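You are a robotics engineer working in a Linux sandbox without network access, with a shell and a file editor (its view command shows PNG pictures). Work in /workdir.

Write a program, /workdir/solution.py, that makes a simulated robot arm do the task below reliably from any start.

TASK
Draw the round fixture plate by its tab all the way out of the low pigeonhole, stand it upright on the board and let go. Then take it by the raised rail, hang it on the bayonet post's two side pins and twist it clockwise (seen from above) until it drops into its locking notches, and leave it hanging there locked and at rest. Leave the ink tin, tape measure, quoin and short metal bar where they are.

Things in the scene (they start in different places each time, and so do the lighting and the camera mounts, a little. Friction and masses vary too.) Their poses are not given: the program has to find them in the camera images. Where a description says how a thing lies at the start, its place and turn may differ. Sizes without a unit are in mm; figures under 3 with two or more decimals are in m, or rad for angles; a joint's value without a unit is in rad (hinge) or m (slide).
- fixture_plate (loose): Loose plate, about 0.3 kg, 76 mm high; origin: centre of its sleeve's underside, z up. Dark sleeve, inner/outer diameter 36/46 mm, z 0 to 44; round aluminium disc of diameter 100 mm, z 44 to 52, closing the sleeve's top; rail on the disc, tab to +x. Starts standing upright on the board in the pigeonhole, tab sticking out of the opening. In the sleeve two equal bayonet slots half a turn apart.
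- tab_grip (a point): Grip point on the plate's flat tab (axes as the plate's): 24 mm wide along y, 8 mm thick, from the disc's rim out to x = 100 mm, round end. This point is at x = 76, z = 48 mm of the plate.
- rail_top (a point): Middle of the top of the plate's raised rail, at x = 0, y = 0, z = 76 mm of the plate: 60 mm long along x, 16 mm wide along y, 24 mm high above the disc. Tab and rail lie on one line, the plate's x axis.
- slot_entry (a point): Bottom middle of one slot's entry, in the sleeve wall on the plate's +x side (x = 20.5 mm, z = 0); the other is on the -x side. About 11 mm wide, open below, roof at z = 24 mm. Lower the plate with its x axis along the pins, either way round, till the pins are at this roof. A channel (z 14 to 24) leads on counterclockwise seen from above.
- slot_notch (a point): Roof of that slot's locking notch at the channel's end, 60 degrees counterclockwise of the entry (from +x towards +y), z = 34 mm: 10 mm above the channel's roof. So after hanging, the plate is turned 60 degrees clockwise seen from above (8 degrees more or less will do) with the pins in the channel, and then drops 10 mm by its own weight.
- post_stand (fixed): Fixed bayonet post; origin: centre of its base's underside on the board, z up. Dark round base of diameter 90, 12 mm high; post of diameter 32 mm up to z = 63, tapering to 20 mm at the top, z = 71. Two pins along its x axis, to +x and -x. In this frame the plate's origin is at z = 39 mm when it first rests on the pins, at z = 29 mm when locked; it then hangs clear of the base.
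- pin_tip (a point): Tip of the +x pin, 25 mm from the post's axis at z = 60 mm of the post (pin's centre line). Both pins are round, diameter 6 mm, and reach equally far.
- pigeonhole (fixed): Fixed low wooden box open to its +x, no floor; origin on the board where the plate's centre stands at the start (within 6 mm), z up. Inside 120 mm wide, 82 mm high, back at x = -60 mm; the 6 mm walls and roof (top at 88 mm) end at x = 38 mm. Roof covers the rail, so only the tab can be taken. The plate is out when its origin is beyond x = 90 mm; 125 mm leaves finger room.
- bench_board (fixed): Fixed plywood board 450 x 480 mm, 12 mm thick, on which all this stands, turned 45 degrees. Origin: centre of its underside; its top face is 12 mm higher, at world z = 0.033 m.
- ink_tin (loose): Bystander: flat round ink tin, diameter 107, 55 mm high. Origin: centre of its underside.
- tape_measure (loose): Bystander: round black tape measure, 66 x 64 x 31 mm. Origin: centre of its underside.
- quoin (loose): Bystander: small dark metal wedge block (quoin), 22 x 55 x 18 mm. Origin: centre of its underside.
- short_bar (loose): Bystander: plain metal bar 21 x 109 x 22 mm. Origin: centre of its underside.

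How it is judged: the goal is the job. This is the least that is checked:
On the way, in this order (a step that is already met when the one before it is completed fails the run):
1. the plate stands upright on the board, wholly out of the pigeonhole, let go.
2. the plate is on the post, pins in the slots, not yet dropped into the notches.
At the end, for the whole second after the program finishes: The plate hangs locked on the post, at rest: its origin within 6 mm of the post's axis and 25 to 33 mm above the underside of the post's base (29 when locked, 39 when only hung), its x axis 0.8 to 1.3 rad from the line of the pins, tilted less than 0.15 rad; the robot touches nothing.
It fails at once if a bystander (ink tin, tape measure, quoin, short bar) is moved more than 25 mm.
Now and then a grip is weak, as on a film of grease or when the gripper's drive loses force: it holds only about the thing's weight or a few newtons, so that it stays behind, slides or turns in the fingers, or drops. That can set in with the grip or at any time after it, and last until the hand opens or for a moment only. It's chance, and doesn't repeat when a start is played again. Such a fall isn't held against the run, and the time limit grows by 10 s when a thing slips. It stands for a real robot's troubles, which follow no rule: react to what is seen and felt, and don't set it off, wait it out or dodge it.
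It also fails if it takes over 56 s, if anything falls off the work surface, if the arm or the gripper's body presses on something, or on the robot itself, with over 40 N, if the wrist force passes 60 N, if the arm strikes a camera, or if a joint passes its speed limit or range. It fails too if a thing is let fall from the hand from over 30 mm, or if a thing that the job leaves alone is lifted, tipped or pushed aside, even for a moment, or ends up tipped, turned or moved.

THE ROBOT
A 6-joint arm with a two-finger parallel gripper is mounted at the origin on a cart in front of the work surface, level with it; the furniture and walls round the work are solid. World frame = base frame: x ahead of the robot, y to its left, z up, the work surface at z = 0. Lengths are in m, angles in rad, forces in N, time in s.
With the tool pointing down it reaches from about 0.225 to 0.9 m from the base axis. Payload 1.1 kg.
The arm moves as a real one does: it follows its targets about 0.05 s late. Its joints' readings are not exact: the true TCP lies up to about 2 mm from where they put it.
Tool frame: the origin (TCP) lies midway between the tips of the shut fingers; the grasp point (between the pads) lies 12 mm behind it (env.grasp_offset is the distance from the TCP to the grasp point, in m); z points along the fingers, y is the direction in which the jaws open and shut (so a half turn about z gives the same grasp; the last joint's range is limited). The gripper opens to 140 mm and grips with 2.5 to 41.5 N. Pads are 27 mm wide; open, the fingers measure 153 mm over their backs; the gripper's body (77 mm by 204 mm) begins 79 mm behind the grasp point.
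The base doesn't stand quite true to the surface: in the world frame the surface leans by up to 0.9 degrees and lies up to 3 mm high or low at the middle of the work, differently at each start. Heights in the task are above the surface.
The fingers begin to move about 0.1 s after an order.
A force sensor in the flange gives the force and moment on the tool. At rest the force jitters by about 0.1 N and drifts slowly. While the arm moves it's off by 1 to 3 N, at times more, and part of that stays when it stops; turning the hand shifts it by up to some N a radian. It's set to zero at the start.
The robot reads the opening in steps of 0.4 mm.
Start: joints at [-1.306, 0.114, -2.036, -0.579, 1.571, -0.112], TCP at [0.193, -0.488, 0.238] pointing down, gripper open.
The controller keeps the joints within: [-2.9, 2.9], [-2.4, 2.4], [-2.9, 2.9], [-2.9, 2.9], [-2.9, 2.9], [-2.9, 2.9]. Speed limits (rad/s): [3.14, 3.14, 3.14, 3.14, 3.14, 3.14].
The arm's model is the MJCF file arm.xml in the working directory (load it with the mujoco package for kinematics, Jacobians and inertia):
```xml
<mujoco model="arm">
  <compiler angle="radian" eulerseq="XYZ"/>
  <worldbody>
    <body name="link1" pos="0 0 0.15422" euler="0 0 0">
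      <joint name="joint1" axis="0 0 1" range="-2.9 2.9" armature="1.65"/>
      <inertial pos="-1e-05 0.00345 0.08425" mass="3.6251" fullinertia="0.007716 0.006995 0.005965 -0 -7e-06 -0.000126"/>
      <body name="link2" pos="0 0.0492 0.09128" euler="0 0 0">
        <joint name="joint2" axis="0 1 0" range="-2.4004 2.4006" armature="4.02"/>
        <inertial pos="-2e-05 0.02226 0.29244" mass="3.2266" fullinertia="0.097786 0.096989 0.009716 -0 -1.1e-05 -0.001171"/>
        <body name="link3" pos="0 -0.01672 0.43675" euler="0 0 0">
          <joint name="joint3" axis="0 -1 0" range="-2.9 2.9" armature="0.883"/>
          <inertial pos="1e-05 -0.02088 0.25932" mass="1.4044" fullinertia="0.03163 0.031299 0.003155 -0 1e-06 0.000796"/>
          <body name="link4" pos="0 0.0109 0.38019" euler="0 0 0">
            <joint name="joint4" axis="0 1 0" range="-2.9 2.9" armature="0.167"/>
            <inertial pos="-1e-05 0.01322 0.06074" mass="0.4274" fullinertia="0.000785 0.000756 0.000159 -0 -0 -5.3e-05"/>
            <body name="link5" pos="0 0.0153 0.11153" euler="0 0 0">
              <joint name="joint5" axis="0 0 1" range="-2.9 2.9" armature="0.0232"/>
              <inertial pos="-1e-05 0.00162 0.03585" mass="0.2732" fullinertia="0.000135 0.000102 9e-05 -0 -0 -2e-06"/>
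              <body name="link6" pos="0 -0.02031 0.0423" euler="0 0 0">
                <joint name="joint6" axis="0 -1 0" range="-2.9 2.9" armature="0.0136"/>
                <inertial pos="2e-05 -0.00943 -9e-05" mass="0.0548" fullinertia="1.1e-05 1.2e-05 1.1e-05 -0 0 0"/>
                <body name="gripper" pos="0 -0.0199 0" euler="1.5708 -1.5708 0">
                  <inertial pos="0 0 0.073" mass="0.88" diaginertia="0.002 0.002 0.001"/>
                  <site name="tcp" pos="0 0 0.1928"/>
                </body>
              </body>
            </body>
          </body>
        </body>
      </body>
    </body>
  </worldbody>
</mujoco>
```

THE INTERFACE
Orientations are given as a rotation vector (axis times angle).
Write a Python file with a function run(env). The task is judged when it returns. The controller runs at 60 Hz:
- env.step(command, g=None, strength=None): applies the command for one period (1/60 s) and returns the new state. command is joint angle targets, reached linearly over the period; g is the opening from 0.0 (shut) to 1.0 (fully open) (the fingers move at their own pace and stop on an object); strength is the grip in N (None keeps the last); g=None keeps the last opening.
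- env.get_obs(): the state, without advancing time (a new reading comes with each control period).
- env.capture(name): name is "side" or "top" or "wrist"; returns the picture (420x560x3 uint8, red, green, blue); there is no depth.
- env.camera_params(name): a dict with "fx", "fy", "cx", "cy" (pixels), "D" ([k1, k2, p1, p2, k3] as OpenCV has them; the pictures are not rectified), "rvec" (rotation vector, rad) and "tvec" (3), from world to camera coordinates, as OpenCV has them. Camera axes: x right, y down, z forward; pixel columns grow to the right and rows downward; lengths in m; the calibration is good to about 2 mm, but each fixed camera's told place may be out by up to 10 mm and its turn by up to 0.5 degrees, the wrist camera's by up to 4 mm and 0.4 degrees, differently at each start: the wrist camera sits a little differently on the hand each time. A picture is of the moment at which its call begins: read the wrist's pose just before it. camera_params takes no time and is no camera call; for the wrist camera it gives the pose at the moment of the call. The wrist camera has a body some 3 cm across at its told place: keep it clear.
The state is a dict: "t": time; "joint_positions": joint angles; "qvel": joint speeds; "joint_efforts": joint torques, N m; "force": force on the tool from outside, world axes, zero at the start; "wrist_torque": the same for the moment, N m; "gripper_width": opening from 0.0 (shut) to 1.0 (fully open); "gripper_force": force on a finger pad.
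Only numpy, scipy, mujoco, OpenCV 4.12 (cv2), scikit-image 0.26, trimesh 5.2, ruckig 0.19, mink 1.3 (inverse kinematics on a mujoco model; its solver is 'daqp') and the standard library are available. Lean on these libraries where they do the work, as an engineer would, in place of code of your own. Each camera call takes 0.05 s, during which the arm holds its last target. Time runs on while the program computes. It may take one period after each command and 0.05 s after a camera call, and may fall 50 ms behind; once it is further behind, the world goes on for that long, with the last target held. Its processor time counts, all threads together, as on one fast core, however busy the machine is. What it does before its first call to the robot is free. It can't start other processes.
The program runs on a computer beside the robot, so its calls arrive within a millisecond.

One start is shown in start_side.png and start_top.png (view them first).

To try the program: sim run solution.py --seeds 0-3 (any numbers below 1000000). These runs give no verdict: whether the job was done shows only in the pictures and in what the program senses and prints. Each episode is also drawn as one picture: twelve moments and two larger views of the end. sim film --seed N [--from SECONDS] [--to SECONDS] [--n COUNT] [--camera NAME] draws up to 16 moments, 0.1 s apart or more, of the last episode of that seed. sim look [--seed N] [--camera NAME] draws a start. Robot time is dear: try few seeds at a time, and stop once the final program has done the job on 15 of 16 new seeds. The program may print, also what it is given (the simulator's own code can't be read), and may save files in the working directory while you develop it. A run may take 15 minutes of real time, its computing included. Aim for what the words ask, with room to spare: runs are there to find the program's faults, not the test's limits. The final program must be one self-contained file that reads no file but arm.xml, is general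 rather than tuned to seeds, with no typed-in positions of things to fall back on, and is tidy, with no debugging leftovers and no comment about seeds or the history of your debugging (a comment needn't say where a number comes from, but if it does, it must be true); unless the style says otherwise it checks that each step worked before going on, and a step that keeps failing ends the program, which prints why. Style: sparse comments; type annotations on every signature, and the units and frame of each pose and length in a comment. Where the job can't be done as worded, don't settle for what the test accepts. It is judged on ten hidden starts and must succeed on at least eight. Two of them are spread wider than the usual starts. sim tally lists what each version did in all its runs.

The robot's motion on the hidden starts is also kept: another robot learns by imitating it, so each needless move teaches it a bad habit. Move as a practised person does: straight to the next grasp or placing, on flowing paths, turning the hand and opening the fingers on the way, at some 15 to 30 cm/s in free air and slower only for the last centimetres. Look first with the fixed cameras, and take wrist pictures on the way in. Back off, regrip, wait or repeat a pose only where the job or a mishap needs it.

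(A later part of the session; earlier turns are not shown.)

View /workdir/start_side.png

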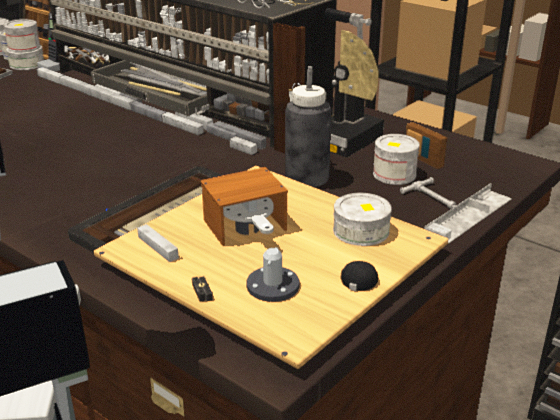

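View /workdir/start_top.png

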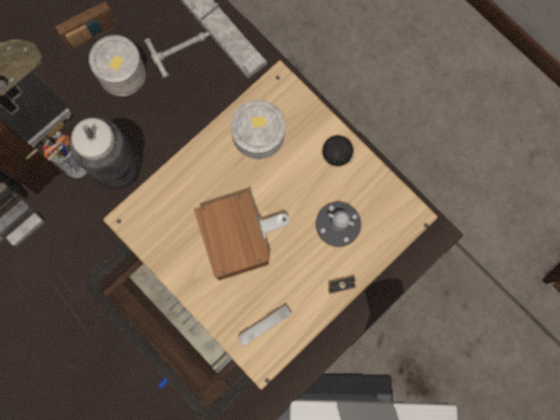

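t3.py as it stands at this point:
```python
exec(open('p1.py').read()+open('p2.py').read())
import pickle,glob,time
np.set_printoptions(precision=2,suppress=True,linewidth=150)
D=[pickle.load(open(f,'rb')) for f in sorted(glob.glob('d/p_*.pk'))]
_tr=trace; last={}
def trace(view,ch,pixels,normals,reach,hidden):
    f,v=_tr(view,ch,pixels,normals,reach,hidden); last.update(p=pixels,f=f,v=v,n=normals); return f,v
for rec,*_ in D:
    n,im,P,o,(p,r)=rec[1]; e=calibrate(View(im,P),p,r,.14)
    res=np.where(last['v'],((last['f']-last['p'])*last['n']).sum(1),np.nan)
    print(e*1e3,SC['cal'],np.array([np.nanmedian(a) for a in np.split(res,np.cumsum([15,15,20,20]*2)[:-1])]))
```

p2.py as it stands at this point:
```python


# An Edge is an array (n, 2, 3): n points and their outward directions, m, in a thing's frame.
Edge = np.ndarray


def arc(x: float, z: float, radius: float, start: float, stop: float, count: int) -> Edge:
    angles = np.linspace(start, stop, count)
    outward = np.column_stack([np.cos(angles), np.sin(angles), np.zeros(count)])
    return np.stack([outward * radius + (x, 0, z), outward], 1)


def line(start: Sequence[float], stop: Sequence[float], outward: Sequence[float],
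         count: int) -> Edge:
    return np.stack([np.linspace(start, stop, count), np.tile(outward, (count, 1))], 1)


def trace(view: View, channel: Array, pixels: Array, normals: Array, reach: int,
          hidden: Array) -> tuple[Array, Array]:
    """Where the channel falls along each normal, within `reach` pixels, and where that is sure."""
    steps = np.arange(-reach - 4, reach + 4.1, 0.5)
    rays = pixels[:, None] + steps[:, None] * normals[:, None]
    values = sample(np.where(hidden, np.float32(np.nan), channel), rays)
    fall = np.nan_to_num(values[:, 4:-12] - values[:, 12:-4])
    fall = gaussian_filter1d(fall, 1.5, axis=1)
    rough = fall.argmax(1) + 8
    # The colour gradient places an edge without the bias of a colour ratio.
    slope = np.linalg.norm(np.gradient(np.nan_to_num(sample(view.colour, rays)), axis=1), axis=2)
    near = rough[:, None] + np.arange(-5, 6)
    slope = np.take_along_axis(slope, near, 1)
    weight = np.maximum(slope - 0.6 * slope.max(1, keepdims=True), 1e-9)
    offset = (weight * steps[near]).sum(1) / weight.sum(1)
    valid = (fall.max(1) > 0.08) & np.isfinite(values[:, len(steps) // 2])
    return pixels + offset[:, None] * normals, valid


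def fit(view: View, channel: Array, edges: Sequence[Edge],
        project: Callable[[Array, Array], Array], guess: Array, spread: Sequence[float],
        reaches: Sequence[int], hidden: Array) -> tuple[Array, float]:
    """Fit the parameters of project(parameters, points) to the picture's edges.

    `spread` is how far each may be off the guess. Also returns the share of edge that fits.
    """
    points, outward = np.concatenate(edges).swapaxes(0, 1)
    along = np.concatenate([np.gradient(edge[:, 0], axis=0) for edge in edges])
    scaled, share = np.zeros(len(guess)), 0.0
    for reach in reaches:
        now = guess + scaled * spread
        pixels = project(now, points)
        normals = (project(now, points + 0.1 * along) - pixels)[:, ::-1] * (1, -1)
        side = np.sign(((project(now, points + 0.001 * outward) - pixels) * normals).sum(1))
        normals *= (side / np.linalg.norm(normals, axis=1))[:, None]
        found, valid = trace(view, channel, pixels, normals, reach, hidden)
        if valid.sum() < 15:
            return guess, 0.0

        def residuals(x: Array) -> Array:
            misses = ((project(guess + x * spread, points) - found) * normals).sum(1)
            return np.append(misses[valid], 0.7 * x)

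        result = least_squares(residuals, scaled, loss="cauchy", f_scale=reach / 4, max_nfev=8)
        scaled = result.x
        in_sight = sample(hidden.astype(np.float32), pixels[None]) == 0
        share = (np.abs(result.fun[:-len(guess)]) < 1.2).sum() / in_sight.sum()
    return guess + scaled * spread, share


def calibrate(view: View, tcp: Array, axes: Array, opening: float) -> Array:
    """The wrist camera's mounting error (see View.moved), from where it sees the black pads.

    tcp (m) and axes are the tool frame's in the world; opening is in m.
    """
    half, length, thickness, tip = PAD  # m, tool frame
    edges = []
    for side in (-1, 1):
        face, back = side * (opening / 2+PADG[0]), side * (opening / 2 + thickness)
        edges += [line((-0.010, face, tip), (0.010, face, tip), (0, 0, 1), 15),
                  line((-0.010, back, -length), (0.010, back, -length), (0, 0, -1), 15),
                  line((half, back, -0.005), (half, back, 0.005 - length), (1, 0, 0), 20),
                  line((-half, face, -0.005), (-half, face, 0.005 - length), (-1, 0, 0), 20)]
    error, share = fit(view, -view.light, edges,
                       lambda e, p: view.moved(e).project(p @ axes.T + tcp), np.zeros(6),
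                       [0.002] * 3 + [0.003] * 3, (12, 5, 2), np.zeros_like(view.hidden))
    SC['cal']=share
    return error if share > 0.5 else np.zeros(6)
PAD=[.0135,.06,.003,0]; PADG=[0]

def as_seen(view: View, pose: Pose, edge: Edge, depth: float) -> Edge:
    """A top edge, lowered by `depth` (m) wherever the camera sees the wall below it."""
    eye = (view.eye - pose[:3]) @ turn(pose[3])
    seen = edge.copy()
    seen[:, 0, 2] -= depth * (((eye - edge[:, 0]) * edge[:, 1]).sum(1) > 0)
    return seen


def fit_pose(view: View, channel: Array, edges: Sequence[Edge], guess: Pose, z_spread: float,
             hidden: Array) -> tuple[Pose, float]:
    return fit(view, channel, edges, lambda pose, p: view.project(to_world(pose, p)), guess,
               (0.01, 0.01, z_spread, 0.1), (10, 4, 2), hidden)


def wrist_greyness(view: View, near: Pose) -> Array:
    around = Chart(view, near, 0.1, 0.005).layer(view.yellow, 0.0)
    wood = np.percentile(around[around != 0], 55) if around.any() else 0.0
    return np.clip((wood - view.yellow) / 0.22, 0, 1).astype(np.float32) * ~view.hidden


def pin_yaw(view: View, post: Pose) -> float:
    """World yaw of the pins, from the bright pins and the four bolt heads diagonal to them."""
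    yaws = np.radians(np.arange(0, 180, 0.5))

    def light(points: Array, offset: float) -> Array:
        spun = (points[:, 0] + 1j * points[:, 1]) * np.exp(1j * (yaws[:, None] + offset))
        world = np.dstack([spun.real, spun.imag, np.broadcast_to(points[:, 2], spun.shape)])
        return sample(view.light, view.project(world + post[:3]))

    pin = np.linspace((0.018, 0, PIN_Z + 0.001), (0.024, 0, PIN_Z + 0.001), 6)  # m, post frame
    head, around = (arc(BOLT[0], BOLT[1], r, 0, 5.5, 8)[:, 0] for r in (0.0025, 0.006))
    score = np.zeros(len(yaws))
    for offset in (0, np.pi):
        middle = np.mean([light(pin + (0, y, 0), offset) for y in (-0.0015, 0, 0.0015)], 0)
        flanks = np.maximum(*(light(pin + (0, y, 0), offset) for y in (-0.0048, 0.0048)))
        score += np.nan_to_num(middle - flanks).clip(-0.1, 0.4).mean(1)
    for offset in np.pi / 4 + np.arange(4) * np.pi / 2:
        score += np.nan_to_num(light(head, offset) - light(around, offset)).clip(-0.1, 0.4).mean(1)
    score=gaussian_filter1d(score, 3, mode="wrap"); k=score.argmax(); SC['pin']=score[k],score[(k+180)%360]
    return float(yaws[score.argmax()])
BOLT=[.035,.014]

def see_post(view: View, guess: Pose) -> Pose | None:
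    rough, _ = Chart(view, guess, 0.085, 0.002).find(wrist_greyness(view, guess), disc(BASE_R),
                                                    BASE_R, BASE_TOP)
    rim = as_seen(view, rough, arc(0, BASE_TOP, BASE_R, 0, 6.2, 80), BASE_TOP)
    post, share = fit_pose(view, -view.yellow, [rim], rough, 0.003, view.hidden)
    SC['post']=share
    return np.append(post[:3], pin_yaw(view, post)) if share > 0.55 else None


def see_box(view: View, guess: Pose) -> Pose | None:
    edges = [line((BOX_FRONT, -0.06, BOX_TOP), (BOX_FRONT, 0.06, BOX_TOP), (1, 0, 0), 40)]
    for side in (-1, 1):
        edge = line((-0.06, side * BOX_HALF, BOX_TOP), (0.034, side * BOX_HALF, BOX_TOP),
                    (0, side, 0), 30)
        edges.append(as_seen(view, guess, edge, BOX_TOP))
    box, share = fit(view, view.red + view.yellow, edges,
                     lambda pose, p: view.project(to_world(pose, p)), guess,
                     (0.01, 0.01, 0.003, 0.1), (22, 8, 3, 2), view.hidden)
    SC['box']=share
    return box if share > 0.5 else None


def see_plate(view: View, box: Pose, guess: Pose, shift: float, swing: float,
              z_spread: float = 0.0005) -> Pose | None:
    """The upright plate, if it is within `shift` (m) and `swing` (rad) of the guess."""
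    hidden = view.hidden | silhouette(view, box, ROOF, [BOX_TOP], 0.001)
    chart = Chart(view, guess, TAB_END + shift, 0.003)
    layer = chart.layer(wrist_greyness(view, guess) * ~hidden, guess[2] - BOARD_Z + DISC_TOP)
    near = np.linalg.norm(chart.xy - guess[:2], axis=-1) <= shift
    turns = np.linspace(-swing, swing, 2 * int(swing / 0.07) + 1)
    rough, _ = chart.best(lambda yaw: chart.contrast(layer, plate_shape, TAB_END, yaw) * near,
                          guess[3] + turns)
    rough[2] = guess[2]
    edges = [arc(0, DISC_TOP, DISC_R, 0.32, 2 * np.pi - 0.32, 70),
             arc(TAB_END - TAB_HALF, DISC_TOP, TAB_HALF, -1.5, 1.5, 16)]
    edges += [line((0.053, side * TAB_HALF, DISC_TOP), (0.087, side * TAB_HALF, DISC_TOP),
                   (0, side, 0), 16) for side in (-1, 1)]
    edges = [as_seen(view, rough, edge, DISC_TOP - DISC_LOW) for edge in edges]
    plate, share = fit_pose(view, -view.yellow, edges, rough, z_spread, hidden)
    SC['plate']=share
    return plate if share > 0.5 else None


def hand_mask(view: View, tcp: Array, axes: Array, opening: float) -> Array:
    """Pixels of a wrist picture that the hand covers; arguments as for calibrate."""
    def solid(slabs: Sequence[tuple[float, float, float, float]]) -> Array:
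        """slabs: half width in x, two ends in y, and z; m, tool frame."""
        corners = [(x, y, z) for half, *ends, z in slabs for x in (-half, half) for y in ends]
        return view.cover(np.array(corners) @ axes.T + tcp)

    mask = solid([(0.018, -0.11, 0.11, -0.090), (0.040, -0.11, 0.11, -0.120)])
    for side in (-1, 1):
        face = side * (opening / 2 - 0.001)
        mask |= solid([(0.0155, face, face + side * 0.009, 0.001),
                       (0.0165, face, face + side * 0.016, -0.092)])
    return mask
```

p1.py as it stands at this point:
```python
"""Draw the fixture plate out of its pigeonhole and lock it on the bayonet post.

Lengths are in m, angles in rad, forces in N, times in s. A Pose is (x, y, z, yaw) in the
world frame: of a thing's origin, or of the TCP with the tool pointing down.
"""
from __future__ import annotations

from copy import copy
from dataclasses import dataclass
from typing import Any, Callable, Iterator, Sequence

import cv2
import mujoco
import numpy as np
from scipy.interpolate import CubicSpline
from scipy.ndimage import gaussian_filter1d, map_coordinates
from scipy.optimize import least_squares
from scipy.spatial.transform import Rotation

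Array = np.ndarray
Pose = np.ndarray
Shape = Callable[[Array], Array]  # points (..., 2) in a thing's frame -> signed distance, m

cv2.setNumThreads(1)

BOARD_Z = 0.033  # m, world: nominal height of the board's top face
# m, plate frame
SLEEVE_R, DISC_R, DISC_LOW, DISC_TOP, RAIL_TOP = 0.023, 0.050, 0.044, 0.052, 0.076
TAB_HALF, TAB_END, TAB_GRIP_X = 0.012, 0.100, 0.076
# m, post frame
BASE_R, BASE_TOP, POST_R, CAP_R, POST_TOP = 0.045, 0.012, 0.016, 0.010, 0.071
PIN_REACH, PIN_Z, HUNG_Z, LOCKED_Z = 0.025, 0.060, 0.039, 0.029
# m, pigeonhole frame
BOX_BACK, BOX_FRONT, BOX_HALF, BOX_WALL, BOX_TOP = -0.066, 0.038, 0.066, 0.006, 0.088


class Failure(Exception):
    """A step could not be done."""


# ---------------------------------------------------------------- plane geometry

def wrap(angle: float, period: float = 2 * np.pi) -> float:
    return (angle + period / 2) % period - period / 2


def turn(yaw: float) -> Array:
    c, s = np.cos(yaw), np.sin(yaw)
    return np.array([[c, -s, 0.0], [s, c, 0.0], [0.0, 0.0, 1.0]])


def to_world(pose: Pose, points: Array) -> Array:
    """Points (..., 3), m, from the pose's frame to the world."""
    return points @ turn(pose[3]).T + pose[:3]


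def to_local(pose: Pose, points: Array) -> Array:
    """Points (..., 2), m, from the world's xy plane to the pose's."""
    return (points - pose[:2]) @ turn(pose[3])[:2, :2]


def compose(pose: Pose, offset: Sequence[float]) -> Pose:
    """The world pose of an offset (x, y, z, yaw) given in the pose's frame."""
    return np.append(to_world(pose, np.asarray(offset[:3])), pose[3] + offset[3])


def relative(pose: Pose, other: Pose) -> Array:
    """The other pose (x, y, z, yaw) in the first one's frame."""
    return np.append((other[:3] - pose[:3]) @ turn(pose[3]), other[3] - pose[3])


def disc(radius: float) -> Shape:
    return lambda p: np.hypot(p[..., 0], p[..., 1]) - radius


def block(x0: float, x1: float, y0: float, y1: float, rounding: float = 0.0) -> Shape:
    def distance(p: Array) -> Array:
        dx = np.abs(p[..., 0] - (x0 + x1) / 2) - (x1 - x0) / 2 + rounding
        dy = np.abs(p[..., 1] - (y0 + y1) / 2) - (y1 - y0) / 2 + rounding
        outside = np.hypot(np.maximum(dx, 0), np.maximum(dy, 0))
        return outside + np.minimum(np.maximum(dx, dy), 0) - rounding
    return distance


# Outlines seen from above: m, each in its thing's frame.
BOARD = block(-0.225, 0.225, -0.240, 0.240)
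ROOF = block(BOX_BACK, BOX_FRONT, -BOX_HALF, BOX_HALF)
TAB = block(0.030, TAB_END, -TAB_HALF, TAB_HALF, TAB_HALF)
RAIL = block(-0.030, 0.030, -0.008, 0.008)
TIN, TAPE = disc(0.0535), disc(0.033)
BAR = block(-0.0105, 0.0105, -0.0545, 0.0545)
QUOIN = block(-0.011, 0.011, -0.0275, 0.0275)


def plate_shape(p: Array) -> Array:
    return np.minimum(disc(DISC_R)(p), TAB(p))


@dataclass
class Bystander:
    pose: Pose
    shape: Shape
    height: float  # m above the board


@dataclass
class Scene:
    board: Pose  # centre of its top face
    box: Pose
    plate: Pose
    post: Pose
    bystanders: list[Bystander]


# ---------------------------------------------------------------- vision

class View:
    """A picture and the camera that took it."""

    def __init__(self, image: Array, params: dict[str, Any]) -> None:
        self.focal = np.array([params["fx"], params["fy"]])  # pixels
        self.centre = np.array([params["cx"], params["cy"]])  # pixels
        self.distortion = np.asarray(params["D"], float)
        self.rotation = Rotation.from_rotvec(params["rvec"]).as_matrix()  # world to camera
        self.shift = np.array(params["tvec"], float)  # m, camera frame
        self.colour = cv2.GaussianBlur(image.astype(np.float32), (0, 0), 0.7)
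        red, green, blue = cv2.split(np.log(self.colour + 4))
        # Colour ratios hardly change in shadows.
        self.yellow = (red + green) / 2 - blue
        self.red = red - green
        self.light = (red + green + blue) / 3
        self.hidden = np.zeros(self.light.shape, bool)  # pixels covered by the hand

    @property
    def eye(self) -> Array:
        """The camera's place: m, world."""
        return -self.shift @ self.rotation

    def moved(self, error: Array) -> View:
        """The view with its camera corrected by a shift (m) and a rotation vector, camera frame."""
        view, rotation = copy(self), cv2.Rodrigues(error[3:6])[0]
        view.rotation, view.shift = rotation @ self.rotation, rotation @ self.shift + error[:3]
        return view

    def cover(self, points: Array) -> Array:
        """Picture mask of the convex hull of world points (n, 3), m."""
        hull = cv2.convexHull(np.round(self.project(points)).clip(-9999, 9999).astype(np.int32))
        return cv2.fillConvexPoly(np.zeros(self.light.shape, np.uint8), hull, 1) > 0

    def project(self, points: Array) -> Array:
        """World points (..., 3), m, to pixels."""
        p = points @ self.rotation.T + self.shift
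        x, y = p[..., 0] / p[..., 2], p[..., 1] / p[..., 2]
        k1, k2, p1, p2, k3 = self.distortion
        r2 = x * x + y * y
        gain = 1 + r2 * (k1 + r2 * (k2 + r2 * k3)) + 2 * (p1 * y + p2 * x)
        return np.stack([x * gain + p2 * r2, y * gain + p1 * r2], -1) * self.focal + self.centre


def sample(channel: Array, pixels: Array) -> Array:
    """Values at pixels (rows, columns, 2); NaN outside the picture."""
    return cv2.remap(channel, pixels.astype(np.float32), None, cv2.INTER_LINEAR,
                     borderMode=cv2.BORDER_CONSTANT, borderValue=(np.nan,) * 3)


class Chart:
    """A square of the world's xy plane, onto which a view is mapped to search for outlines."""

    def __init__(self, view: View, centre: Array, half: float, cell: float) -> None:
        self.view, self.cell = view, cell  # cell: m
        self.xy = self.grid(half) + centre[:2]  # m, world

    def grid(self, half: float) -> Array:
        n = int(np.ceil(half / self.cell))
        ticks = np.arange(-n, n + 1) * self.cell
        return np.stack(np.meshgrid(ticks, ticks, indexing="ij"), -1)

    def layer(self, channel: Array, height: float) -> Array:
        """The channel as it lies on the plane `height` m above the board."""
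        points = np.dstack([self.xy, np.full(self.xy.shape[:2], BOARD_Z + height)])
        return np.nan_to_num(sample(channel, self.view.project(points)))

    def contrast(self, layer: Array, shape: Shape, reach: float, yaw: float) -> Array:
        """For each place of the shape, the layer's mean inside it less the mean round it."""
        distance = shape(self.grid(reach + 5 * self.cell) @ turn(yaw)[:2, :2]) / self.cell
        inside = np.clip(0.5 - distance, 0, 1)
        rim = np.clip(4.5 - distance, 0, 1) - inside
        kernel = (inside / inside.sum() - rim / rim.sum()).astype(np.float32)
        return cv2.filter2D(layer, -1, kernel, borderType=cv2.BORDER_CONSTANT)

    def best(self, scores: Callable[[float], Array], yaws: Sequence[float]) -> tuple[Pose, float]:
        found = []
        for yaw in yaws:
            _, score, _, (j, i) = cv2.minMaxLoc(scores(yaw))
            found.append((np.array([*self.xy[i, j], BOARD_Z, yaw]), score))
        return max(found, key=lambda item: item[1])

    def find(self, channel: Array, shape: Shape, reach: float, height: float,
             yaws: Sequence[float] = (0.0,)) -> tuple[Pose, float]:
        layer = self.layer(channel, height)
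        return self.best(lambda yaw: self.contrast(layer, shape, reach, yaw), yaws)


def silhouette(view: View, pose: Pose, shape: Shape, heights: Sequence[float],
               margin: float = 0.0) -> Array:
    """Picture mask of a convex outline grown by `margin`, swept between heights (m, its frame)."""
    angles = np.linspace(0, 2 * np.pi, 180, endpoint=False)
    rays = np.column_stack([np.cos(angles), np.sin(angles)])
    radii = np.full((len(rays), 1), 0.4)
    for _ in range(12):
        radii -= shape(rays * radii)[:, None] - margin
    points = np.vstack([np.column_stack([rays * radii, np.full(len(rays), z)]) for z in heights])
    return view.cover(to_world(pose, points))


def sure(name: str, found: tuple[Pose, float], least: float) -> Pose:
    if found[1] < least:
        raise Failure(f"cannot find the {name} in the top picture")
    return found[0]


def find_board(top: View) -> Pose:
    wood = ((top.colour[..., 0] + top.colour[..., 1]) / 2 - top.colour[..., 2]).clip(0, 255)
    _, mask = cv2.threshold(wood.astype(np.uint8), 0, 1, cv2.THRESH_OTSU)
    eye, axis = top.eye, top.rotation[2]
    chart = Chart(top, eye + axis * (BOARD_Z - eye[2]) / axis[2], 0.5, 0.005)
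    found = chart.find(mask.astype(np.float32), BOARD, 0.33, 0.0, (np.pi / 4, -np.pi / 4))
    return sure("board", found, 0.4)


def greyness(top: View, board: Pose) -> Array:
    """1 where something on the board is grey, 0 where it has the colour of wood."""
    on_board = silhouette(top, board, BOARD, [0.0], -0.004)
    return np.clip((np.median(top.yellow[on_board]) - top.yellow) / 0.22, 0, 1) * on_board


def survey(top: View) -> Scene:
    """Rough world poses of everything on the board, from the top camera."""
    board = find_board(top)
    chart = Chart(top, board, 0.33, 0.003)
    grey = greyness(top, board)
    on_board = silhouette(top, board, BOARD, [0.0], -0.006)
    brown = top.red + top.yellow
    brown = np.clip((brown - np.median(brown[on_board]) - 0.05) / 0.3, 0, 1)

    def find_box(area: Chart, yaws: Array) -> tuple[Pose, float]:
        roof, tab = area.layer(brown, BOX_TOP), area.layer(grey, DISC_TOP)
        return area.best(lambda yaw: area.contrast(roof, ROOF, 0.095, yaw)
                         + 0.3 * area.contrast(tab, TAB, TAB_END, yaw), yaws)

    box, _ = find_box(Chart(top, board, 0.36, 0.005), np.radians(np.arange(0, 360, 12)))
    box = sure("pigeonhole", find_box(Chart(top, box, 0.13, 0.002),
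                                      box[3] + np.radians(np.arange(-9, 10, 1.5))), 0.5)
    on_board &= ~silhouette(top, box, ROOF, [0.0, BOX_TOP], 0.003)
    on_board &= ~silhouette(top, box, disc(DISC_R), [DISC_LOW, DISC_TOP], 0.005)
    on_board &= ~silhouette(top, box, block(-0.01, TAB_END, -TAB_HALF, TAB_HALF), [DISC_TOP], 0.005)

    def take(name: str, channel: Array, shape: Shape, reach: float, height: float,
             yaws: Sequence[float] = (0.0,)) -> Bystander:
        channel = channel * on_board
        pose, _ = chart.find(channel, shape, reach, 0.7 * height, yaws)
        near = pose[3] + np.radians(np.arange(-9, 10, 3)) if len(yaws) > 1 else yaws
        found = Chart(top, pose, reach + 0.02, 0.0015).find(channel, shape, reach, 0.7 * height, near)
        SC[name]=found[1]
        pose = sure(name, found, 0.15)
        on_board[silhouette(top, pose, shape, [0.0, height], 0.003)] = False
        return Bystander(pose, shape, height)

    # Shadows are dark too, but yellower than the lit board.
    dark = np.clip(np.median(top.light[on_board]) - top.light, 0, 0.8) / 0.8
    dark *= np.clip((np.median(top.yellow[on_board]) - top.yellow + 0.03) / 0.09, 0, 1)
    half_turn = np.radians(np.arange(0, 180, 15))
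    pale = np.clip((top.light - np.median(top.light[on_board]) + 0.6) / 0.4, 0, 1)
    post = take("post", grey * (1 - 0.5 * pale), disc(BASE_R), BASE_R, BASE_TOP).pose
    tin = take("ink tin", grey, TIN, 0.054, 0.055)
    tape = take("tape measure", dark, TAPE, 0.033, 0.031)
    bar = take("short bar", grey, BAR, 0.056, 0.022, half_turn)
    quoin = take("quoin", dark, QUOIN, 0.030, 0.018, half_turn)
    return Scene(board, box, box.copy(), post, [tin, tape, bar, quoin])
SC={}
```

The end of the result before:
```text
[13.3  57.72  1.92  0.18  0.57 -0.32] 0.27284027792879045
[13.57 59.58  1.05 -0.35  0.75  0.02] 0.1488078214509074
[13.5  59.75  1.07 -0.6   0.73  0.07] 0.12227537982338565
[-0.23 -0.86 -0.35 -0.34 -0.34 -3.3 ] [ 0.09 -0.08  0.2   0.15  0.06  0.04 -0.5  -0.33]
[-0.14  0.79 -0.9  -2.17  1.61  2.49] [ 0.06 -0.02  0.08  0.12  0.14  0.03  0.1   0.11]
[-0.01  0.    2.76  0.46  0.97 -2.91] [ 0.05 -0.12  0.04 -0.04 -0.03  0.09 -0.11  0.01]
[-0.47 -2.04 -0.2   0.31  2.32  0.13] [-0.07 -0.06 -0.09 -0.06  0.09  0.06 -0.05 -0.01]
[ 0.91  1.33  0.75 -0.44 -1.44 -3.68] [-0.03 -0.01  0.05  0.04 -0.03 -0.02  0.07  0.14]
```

```bash
cd /workdir; python3 - <<'E'
s=open('p2.py').read()
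s=s.replace("half, length, thickness, tip = PAD  #","half, length, tip = 0.0135, 0.0598, -0.0006  #").replace("side * (opening / 2+PADG[0]), side * (opening / 2 + thickness)","side * (opening / 2 + 0.0008), side * (opening / 2 + 0.0012)").replace("PAD=[.0135,.06,.003,0]; PADG=[0]\n","\n")
open('p2.py','w').write(s)
E
cat >> t3.py <<'E'
    rec,log,box,post=_ and (rec,*_)
    for i in (3,4,5,6):
        n,im,P,o,(p,r)=rec[i]; t=time.process_time(); v=View(im,P).moved(e); v.hidden=hand_mask(v,p,r,o['gripper_width']*.14); t0=time.process_time()
        SC.clear(); f=lambda a: None if a is None else a*[1e3,1e3,1e3,57.3]
        a=see_post(v,post); t1=time.process_time(); b=see_box(v,box) if i>3 else None; t2=time.process_time(); c=see_plate(v,b,b,.012,.14) if b is not None else None
        print('  ',i,f(a),f(b),f(c),{k:np.round(x,2).tolist() for k,x in SC.items()},np.diff([t,t0,t1,t2,time.process_time()])*1e3)
        if i<5:
            ch=Chart(v,a,.05,.0004); z=a[2]-BOARD_Z
            def o_(h):
                g=ch.grid(.05); return np.nan_to_num(sample(v.colour,v.project(to_world(a,np.dstack([g,np.full(g.shape[:2],h)])))))[...,::-1].astype(np.uint8).copy()
            A,B=o_(.014),o_(.061); c0=A.shape[0]//2
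            for k in range(4): cv2.circle(A,(int(round(c0+87.5*np.cos(.7854+k*1.5708))),int(round(c0+87.5*np.sin(.7854+k*1.5708)))),10,(0,0,255))
            cv2.rectangle(B,(c0-8,c0-62),(c0+8,c0+62),(0,0,255)); cv2.circle(B,(c0,c0),40,(0,0,255))
            OUT=globals().setdefault('OUT',[]); OUT.append(np.vstack([A,B]))
cv2.imwrite('m.png',np.hstack(OUT))
E
python3 t3.py
```

View /workdir/m.png

```text
[-0.26 -0.82 -0.08 -0.53 -0.12 -3.13] 0.9928571428571429 [-0.23  0.03 -0.21 -0.14 -0.11 -0.06  0.5   0.42]
   3 [505.82  72.76  32.3  140.51] None None {'post': 0.94, 'pin': [2.38, 1.55]} [11.94 31.27  0.01  0.07]
   4 [505.8   72.33  33.26 140.01] None None {'post': 0.95, 'pin': [2.36, 1.6], 'box': 0.0} [ 8.87 24.6   2.79  0.08]
   5 [507.34  69.35  33.32 139.01] [431.78 266.79  35.64 270.69] None {'post': 1.0, 'pin': [0.84, 0.4], 'box': 0.99, 'plate': 0.0} [ 5.18 28.22 22.59 14.18]
   6 None [431.77 266.77  35.6  270.69] None {'post': 0.0, 'box': 0.99, 'plate': 0.0} [ 7.55  5.79 22.68 14.01]
[-0.19  0.31 -1.28 -3.19  2.41  2.59] 0.9928571428571429 [-0.18 -0.02 -0.05 -0.09 -0.13 -0.07 -0.07 -0.09]
   3 [459.46 170.34  33.28 154.01] None None {'post': 0.98, 'pin': [2.09, 1.32]} [ 5.56 25.94  0.01  0.06]
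   4 [459.56 169.64  34.54 154.01] [444.28 304.44  37.85 254.51] [444.8  307.03  33.73 253.09] {'post': 0.98, 'pin': [2.37, 1.4], 'box': 0.71, 'plate': 0.62} [ 4.82 28.36 26.74 31.2 ]
   5 [460.23 167.87  33.89 153.51] [444.07 306.63  37.41 254.26] None {'post': 0.86, 'pin': [1.49, 1.02], 'box': 0.92, 'plate': 0.14} [ 6.97 28.33 24.25 31.01]
   6 [460.24 167.82  33.83 153.51] [444.06 306.61  37.4  254.27] None {'post': 0.88, 'pin': [1.49, 1.02], 'box': 0.91, 'plate': 0.14} [ 7.29 26.95 23.58 31.22]
[-0.16  0.16  2.98  1.3   1.88 -3.33] 1.0 [-0.2   0.07 -0.    0.05  0.03 -0.04  0.15  0.06]
   3 [501.73 147.48  31.73 102.51] None None {'post': 1.0, 'pin': [2.34, 1.49]} [ 4.69 29.09  0.01  0.06]
   4 [501.64 147.8   30.83 102.51] [484.63 293.7   33.04 274.8 ] [487.89 297.51  33.09 277.82] {'post': 1.0, 'pin': [2.39, 1.53], 'box': 0.89, 'plate': 0.71} [ 4.78 30.99 24.11 30.94]
   5 [502.01 146.49  29.95 102.51] [484.58 294.83  34.69 276.04] None {'post': 0.75, 'pin': [1.89, 1.49], 'box': 0.97, 'plate': 0.0} [ 6.34 30.37 21.57 27.54]
   6 [502.   146.49  29.83 102.51] [484.59 294.83  34.68 276.03] None {'post': 0.73, 'pin': [1.89, 1.5], 'box': 0.97, 'plate': 0.06} [ 6.98 30.13 20.82 33.5 ]
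[-0.77 -1.97  0.1   0.52  3.84 -0.23] 0.9928571428571429 [-0.14  0.11  0.11  0.15 -0.13 -0.08  0.09  0.06]
   3 [538.98   1.86  33.65  29.  ] None None {'post': 1.0, 'pin': [2.37, 1.49]} [ 5.   28.03  0.01  0.06]
   4 [538.75   1.59  33.34  30.  ] None None {'post': 1.0, 'pin': [2.36, 1.67], 'box': 0.0} [ 5.64 24.23  2.6   0.07]
   5 None [522.2  405.45  36.09 253.39] None {'post': 0.0, 'box': 0.53, 'plate': 0.0} [ 6.22  5.3  23.19 13.52]
   6 None [522.24 405.62  36.14 253.46] None {'post': 0.0, 'box': 0.53, 'plate': 0.0} [ 7.13  5.32 22.89 13.47]
```

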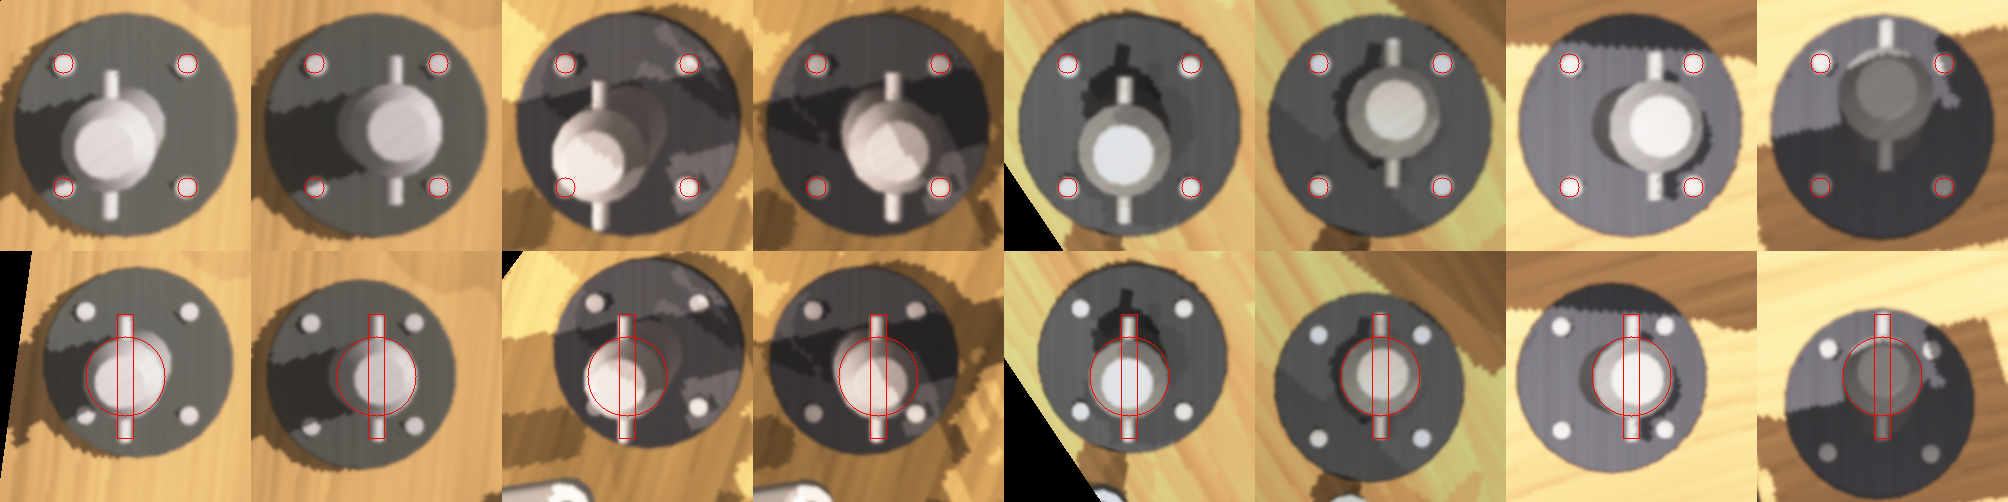

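```bash
cd /workdir; python3 - <<'E'
s=open('p2.py').read()
a=s.index('def wrist_greyness'); b=s.index('def pin_yaw')
s=s[:a]+'''def wrist_greyness(view: View, near: Pose, hidden: Array) -> Array:
    """1 where the picture is grey, 0 where it has the colour of the board round `near`."""
    around = Chart(view, near, 0.14, 0.005).layer(np.where(hidden, np.nan, view.yellow), 0.0)
    wood = np.percentile(around[around != 0], 60) if around.any() else 0.0
    return np.clip((wood - 0.08 - view.yellow) / 0.2, 0, 1).astype(np.float32) * ~hidden


'''+s[b:]
s=s.replace("wrist_greyness(view, guess) * ~hidden","wrist_greyness(view, guess, hidden)").replace("wrist_greyness(view, guess),","wrist_greyness(view, guess, view.hidden),").replace("(22, 8, 3, 2)","(16, 6, 2)")
open('p2.py','w').write(s)
s=open('t3.py').read()
s=s.replace("        if i<5:","        if i==3: box=box+np.r_[a[:2]-post[:2],0,0]\n        if i<5:")
open('t3.py','w').write(s)
E
python3 t3.py | grep -v '^   5'| cut -c1-170; sed -i 's/sample(view.colour, rays)), axis=1)/sample(view.colour, rays))**2, axis=1)/' p2.py; python3 t3.py | grep -v '^   5' | cut -c1-170;  sed -i 's/sample(view.colour, rays))\*\*2, axis=1)/sample(view.colour, rays)), axis=1)/' p2.py
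```

```text
[-0.26 -0.82 -0.08 -0.53 -0.12 -3.13] 0.9928571428571429 [-0.23  0.03 -0.21 -0.14 -0.11 -0.06  0.5   0.42]
   3 [505.82  72.76  32.3  140.51] None None {'post': 0.94, 'pin': [2.38, 1.55]} [ 5.45 16.94  0.01  0.04]
   4 [505.8   72.33  33.26 140.01] None None {'post': 0.95, 'pin': [2.36, 1.6], 'box': 0.0} [ 6.15 15.36  1.69  0.05]
   6 None [431.77 266.77  35.62 270.69] [429.53 260.97  18.27 273.87] {'post': 0.0, 'box': 0.99, 'plate': 0.87} [ 5.77  3.69 10.77 21.71]
[-0.19  0.31 -1.28 -3.19  2.41  2.59] 0.9928571428571429 [-0.18 -0.02 -0.05 -0.09 -0.13 -0.07 -0.07 -0.09]
   3 [459.46 170.34  33.28 154.01] None None {'post': 0.98, 'pin': [2.09, 1.32]} [ 3.7  16.03  0.01  0.04]
   4 [459.56 169.64  34.54 154.01] [444.34 304.37  38.   254.52] [438.92 311.43  13.36 253.37] {'post': 0.98, 'pin': [2.37, 1.4], 'box': 0.71, 'plate': 0.75} [ 3.19 18.24
   6 [460.24 167.82  33.83 153.51] [444.06 306.61  37.4  254.26] [445.89 304.13  34.39 253.44] {'post': 0.88, 'pin': [1.49, 1.02], 'box': 0.91, 'plate': 0.81} [ 5.37 16.6
[-0.16  0.16  2.98  1.3   1.88 -3.33] 1.0 [-0.2   0.07 -0.    0.05  0.03 -0.04  0.15  0.06]
   3 [501.74 147.48  31.72 102.51] None None {'post': 1.0, 'pin': [2.34, 1.49]} [ 3.86 20.67  0.01  0.04]
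   4 [501.64 147.8   30.83 102.51] [484.65 293.62  33.04 274.76] [487.92 297.5   33.09 277.81] {'post': 1.0, 'pin': [2.39, 1.53], 'box': 0.91, 'plate': 0.73} [ 3.72 21.68
   6 [502.   146.49  29.83 102.51] [484.59 294.83  34.69 276.03] [489.64 292.67  14.25 278.51] {'post': 0.73, 'pin': [1.89, 1.5], 'box': 0.97, 'plate': 0.73} [ 5.58 17.96
[-0.77 -1.97  0.1   0.52  3.84 -0.23] 0.9928571428571429 [-0.14  0.11  0.11  0.15 -0.13 -0.08  0.09  0.06]
   3 [538.98   1.86  33.65  29.  ] None None {'post': 1.0, 'pin': [2.37, 1.49]} [ 3.74 18.41  0.01  0.03]
   4 [538.75   1.59  33.34  30.  ] None None {'post': 1.0, 'pin': [2.36, 1.67], 'box': 0.0} [ 5.32 15.56  1.52  0.05]
   6 None [516.43 386.01  36.2  253.5 ] [517.89 376.69  20.55 251.4 ] {'post': 0.0, 'box': 0.99, 'plate': 0.91} [ 4.87  4.71 14.55 23.11]
[-0.1  -0.8  -0.17 -1.42 -1.07 -1.84] 0.8428571428571429 [0.29 0.16 0.11 0.27 0.36 0.14 1.04 0.96]
   3 [505.98  72.74  33.25 140.51] None None {'post': 0.92, 'pin': [2.38, 1.55]} [ 7.31 27.45  0.01  0.06]
   4 [506.08  72.6   34.46 140.01] None None {'post': 0.9, 'pin': [2.36, 1.6], 'box': 0.0} [ 7.95 20.89  1.72  0.07]
   6 None [431.71 266.9   35.86 270.76] [430.13 264.07  14.21 273.48] {'post': 0.0, 'box': 0.99, 'plate': 0.77} [ 5.37  3.9  10.34 20.57]
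[-0.17  0.39 -1.49 -2.48  1.96  2.14] 0.9857142857142858 [0.34 0.15 0.31 0.36 0.29 0.11 0.34 0.42]
   3 [459.47 169.75  34.45 154.01] None None {'post': 0.96, 'pin': [2.07, 1.32]} [ 3.86 17.41  0.01  0.03]
   4 [459.71 169.5   35.75 154.01] [444.55 303.95  38.14 254.47] [440.91 309.9   19.41 253.17] {'post': 0.96, 'pin': [2.36, 1.39], 'box': 0.71, 'plate': 0.7} [ 3.36 18.73
   6 [460.08 168.33  35.18 153.01] [444.16 306.89  37.07 254.47] [446.12 303.86  32.94 253.2 ] {'post': 0.86, 'pin': [1.48, 1.01], 'box': 0.92, 'plate': 0.8} [ 5.24 18.45
[-0.02 -0.11  2.78  0.26  0.6  -4.7 ] 0.9428571428571428 [0.37 0.25 0.35 0.49 0.43 0.09 0.58 0.65]
   3 [502.07 146.98  32.98 102.51] None None {'post': 1.0, 'pin': [2.33, 1.47]} [ 3.87 15.06  0.01  0.03]
   4 [502.05 147.83  32.02 102.51] [484.84 293.91  33.05 274.92] [488.25 297.59  33.07 277.55] {'post': 1.0, 'pin': [2.38, 1.53], 'box': 0.82, 'plate': 0.66} [ 3.41 17.69
   6 [502.   147.31  31.15 102.51] [484.82 294.64  34.92 275.96] [490.02 292.61  12.64 278.51] {'post': 0.74, 'pin': [1.89, 1.48], 'box': 0.97, 'plate': 0.75} [ 5.22 17.3
[-0.52 -2.26 -0.11 -0.01  2.31 -0.31] 0.9285714285714286 [0.49 0.27 0.42 0.66 0.19 0.07 0.52 0.66]
   3 [538.94   1.39  34.59  29.5 ] None None {'post': 1.0, 'pin': [2.36, 1.5]} [ 3.74 18.86  0.01  0.03]
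   4 [539.05   1.43  34.55  30.  ] None None {'post': 1.0, 'pin': [2.36, 1.67], 'box': 0.0} [ 4.03 17.51  1.65  0.05]
   6 None [516.4  385.7   36.31 253.54] [517.68 374.96  16.88 251.39] {'post': 0.0, 'box': 0.98, 'plate': 0.87} [ 5.49  4.26 11.52 19.89]
```

```bash
cd /workdir; python3 - <<'E'
s=open('p2.py').read()
a=s.index('        def residuals(x'); b=s.index('    return guess + scaled * spread, share')
s=s[:a]+'''        def misses(x: Array) -> Array:
            return ((project(guess + x * spread, points) - found) * normals).sum(1)[valid]

        for _ in range(2):
            weight = 1 / (1 + (misses(scaled) / (0.6 * reach)) ** 2)
            scaled = least_squares(lambda x: np.append(weight * misses(x), x), scaled,
                                   method="lm", xtol=1e-2, ftol=1e-2, x_scale=1.0).x
        in_sight = sample(hidden.astype(np.float32), pixels[None]) == 0
        share = (np.abs(misses(scaled)) < 1.2).sum() / in_sight.sum()
'''+s[b:]
open('p2.py','w').write(s)
s=open('t3.py').read()
a=s.index("        if i<5:")
s=s[:a]+'''        if c is not None and i!=5:
            g=Chart(v,c,.05,.0004).grid(.05)+(.065,0)
            A=np.nan_to_num(sample(v.colour,v.project(to_world(c,np.dstack([g,np.full(g.shape[:2],.052)])))))[...,::-1].astype(np.uint8).copy(); B=A.copy()
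            B[abs(plate_shape(g))<.0002]=(0,0,255)
            OUT=globals().setdefault('OUT',[]); OUT.append(np.vstack([A,B]))
cv2.imwrite('m.png',np.hstack(OUT))
'''
open('t3.py','w').write(s)
E
python3 t3.py | grep -v '^   5'| cut -c1-200
```

View /workdir/m.png

```text
[-0.2  -0.85 -0.09 -0.47 -0.33 -2.99] 0.9928571428571429 [-0.17  0.08 -0.24 -0.11 -0.11 -0.06  0.52  0.44]
   3 [505.76  72.72  32.22 140.51] None None {'post': 0.92, 'pin': [2.38, 1.55]} [ 5.72 14.78  0.    0.04]
   4 [505.72  72.22  33.06 140.01] None None {'post': 0.95, 'pin': [2.36, 1.61], 'box': 0.0} [ 5.6  14.38  1.71  0.05]
   6 None [431.75 266.73  35.62 270.7 ] [429.05 267.49  35.42 273.31] {'post': 0.0, 'box': 0.99, 'plate': 0.67} [ 4.06  3.87  9.5  18.49]
[-0.11  0.59 -1.37 -1.47  1.89  2.38] 0.9928571428571429 [-0.17  0.01 -0.05 -0.1  -0.17 -0.06 -0.07 -0.09]
   3 [459.22 170.12  33.06 154.01] None None {'post': 0.98, 'pin': [2.06, 1.32]} [ 5.42 14.97  0.01  0.04]
   4 [459.37 169.38  34.43 154.01] [444.21 304.29  37.62 254.59] None {'post': 0.98, 'pin': [2.36, 1.4], 'box': 0.7, 'plate': 0.4} [ 3.95 15.12  9.77 19.  ]
   6 [460.23 167.63  34.02 153.01] [444.07 306.53  37.17 254.3 ] [446.21 304.8   37.   253.29] {'post': 0.88, 'pin': [1.48, 1.01], 'box': 0.92, 'plate': 0.83} [ 5.12 15.88  8.63 17.5 ]
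[-0.01  0.08  2.98  0.84  1.21 -2.74] 1.0 [-0.18  0.13 -0.04  0.06  0.   -0.1   0.19  0.03]
   3 [501.75 147.51  31.84 102.51] None None {'post': 1.0, 'pin': [2.34, 1.49]} [ 5.18 14.36  0.01  0.04]
   4 [501.7  147.84  30.94 102.51] [484.53 293.67  33.05 274.85] [487.87 297.5   33.03 278.02] {'post': 1.0, 'pin': [2.39, 1.53], 'box': 0.89, 'plate': 0.73} [ 3.79 14.31  9.38 17.1 ]
   6 [502.11 146.62  29.92 102.51] [484.54 294.81  34.73 276.07] None {'post': 0.74, 'pin': [1.89, 1.51], 'box': 0.97, 'plate': 0.15} [ 4.95 17.5  10.39 18.09]
[-0.51 -1.93  0.05  0.73  2.45  0.02] 0.9928571428571429 [-0.06  0.1   0.12  0.13 -0.18 -0.12  0.1   0.06]
   3 [538.97   1.69  33.54  29.  ] None None {'post': 1.0, 'pin': [2.36, 1.49]} [ 3.69 13.93  0.01  0.03]
   4 [538.83   1.42  33.31  30.  ] None None {'post': 1.0, 'pin': [2.36, 1.67], 'box': 0.0} [ 5.13 13.98  1.57  0.05]
   6 None [516.43 385.99  36.16 253.52] [519.76 383.81  35.94 251.25] {'post': 0.0, 'box': 0.99, 'plate': 0.76} [ 5.13  3.87  8.51 17.08]
```

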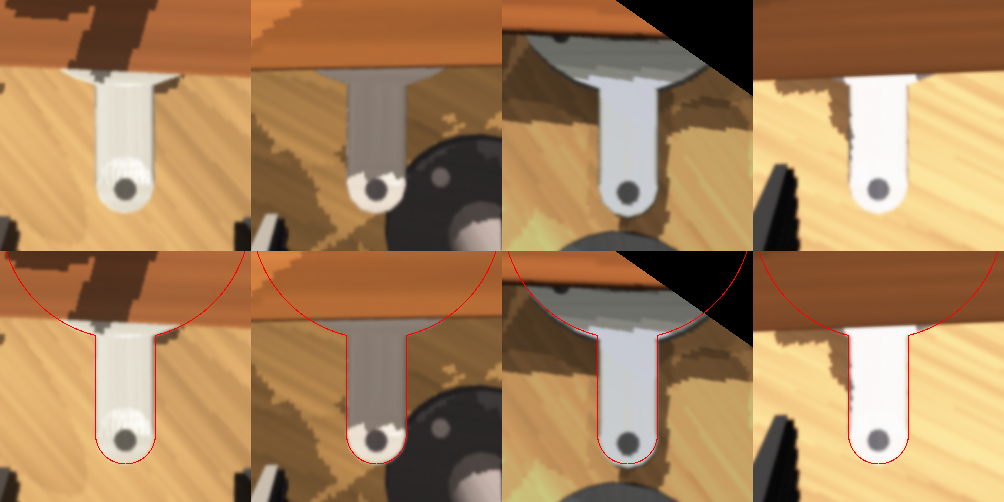

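```bash
cd /workdir; python3 - <<'E'
s=open('p2.py').read()
s=s.replace('''def see_plate(view: View, box: Pose, guess: Pose, shift: float, swing: float,
              z_spread: float = 0.0005) -> Pose | None:''','''def see_plate(view: View, scene: Scene, guess: Pose, shift: float, swing: float,
              z_spread: float = 0.0003) -> Pose | None:''')
s=s.replace('''    hidden = view.hidden | silhouette(view, box, ROOF, [BOX_TOP], 0.001)
''','''    hidden = view.hidden | silhouette(view, scene.box, ROOF, [BOX_TOP], 0.001)
    for thing in scene.bystanders:
        if thing.height > DISC_LOW:
            hidden |= silhouette(view, thing.pose, thing.shape, [thing.height])
    if np.linalg.norm(guess[:2] - scene.post[:2]) > shift + DISC_R:
        hidden |= silhouette(view, scene.post, disc(BASE_R), [0.0, BASE_TOP], 0.001)
''')
s=s.replace("< 1.2).sum() / in_sight.sum()","< 1.5).sum() / in_sight.sum()")
open('p2.py','w').write(s)
E
cat > p3.py <<'E'


# ---------------------------------------------------------------- the way out

BYSTANDER_MARGIN = 0.005  # m
# Circles (x, y, radius; m, plate frame) that cover the tab and the fingers on it.
HELD_TAB = [(0.088, 0.0, 0.012), *((x, y, 0.009) for x in (0.068, 0.084) for y in (-0.014, 0.014))]
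OPEN_FINGERS = [(x, y, 0.009) for x in (0.068, 0.084) for y in (-0.021, 0.021)]


class Room:
    """Clearances (m) of the plate on the board at places xy (m) and yaws, pigeonhole frame."""

    def __init__(self, scene: Scene) -> None:
        def placed(pose: Pose, shape: Shape, margin: float = 0.0) -> Shape:
            local = relative(scene.box, pose)
            return lambda p: shape(to_local(local, p)) - margin

        things = [(placed(b.pose, b.shape, BYSTANDER_MARGIN), b.height) for b in scene.bystanders]
        tall = [shape for shape, height in things if height > DISC_LOW]
        tall.append(placed(scene.post, disc(POST_R)))
        inner = BOX_HALF - BOX_WALL
        board = placed(scene.board, BOARD)
        self.low = [shape for shape, _ in things]
        self.low += [placed(scene.post, disc(BASE_R)), lambda p: -board(p) - 0.01]
        self.middle = [*tall, block(BOX_BACK, BOX_FRONT, inner, BOX_HALF),
                       block(BOX_BACK, BOX_FRONT, -BOX_HALF, -inner)]
        self.high = [*tall, ROOF, placed(scene.post, block(-PIN_REACH, PIN_REACH, -0.003, 0.003))]

    @staticmethod
    def nearest(shapes: Sequence[Shape], xy: Array) -> Array:
        return np.min([shape(xy) for shape in shapes], 0)

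    def circles(self, circles: Sequence[tuple[float, float, float]], xy: Array,
                yaw: Array) -> Array:
        c, s = np.cos(yaw), np.sin(yaw)
        return np.min([self.nearest(self.high, xy + np.stack([c * x - s * y, s * x + c * y], -1)) - r
                       for x, y, r in circles], 0)

    def to_slide(self, xy: Array, yaw: Array) -> Array:
        body = np.minimum(self.nearest(self.low, xy) - SLEEVE_R,
                          self.nearest(self.middle, xy) - DISC_R)
        return np.minimum(body, self.circles(HELD_TAB, xy, yaw))

    def to_lift(self, xy: Array) -> Array:
        return self.nearest(self.high, xy) - DISC_R


def plan_draw(scene: Scene) -> list[Pose]:
    """World poses of the plate on a clear way to where it can be let go and lifted."""
    room, start = Room(scene), relative(scene.box, scene.plate)
    start = np.array([start[0], start[1], wrap(start[3])])
    cell = np.array([0.003, 0.003, np.radians(7.5)])  # m, m, rad
    origin = np.array([6, 36, 14])
    xy = (np.indices((58, 73)).transpose(1, 2, 0) - origin[:2]) * cell[:2] + start[:2]
    xy = xy[:, :, None].astype(np.float32)
    yaw = ((np.arange(29) - origin[2]) * cell[2] + start[2]).astype(np.float32)
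    clear = room.to_slide(xy, yaw)
    cost = np.where(clear > min(0.0, clear[tuple(origin)]) - 0.001,
                    1 + (np.maximum(0.012 - clear, 0) / 0.003) ** 2, np.inf)
    spare = np.minimum(np.minimum(clear, room.to_lift(xy)), room.circles(OPEN_FINGERS, xy, yaw))
    search = MCP_Geometric(cost, sampling=(1.0, 1.0, 1.8))
    total, _ = search.find_costs([origin])
    x = xy[..., 0]
    total = total + 2000 * np.maximum(0.122 - x, 0) + 6000 * np.maximum(0.012 - spare, 0)
    total[(x < 0.102) | (spare < 0.004)] = np.inf
    if not np.isfinite(total.min()):
        raise Failure("no clear way for the plate out of the pigeonhole")
    cells = np.array(search.traceback(np.unravel_index(total.argmin(), total.shape)), float)
    path = (cells - origin) * cell + start

    # Smooth the grid path like an elastic band that obstacles push away.
    nudges = np.vstack([np.eye(3), -np.eye(3)])[:, None] * (0.001, 0.001, 0.015)
    for _ in range(50):
        path[1:-1] += 0.4 * np.diff(path, 2, axis=0)
        tried = path[1:-1] + nudges
        pinch = np.maximum(0.010 - room.to_slide(tried[..., :2], tried[..., 2]), 0) / 0.010
        path[1:-1] -= 2.0 * (pinch[..., None] ** 2 * nudges).sum(0)
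    SC['clear']=room.to_slide(path[:,:2],path[:,2]).min(),clear[tuple(cells.astype(int).T)].min(),(room.nearest(room.low[:4],path[:,:2])-SLEEVE_R).min()+.005
    height = scene.plate[2] - scene.box[2]
    return [compose(scene.box, (x, y, height, yaw)) for x, y, yaw in path]
E
sed -i 's/^from scipy.interpolate.*//; s/gaussian_filter1d, map_coordinates/gaussian_filter1d/; s/^from scipy.spatial.transform import Rotation/&\nfrom skimage.graph import MCP_Geometric/' p1.py
cat > t5.py <<'E'
exec(open('p1.py').read()+open('p2.py').read()+open('p3.py').read())
import pickle,time
np.set_printoptions(precision=1,suppress=True,linewidth=150)
S=pickle.load(open('scenes.pk','rb')); rng=np.random.default_rng(0); out=[];T=[]
for s,(bd,box,post,by) in S.items():
    post[3]=rng.uniform(0,3.14)
    sc=Scene(bd,box,compose(box,[*rng.uniform(-.004,.004,2),0,rng.uniform(-.05,.05)]),post,[Bystander(p,a,h) for p,a,h in zip(by,(TIN,TAPE,BAR,QUOIN),(.055,.031,.022,.018))])
    t=time.process_time()
    try: P=plan_draw(sc)
    except Failure as e: print(s,e,relative(box,post)*1e3); P=[sc.plate]; SC['clear']=(0,0,0)
    T.append(time.process_time()-t); c=np.array(SC['clear'])*1e3
    if c[0]<5.5 or c[2]<15 or s==23:
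        print(s,c,relative(box,P[-1])*[1e3,1e3,0,57.3])
        g=np.stack(np.meshgrid(np.arange(-.07,.26,.001),np.arange(-.165,.165,.001)),-1); r=Room(sc); im=np.full(g.shape[:2]+(3,),255,np.uint8)
        im[r.nearest(r.low,g)<0]=200; im[r.nearest(r.high,g)<0]=150; im[r.nearest(r.middle,g)<0]=60
        for p in P[::8]+P[-1:]: im[abs(plate_shape(to_local(relative(box,p),g)))<.0005]=(255,0,0)
        for off,col in((0,(0,0,255)),(.076,(0,160,0))): cv2.polylines(im,[np.array([(relative(box,compose(p,[off,0,0,0]))[:2]+(.07,.165))*1e3 for p in P]).astype(np.int32)],False,col,2)
        cv2.putText(im,str(s),(5,20),0,.6,(0,0,255)); out.append(im)
print(np.mean(T),max(T))
out=out[:15]
while len(out)%5: out.append(out[0]*0)
cv2.imwrite('m.png',np.vstack([np.hstack(out[i:i+5]) for i in range(0,len(out),5)]))
E
python3 t5.py
```

View /workdir/m.png

```text
2 [ 5.1  4.6 10.2] [123.3  72.9   0.  -43.7]
22 [ 4.8  4.1 49.6] [121.9  70.7   0.   32.5]
23 [ 6.6  6.6 16.8] [103.8 -29.6   0.   -4.8]
0.1514144565666666 0.29054239299999995
```

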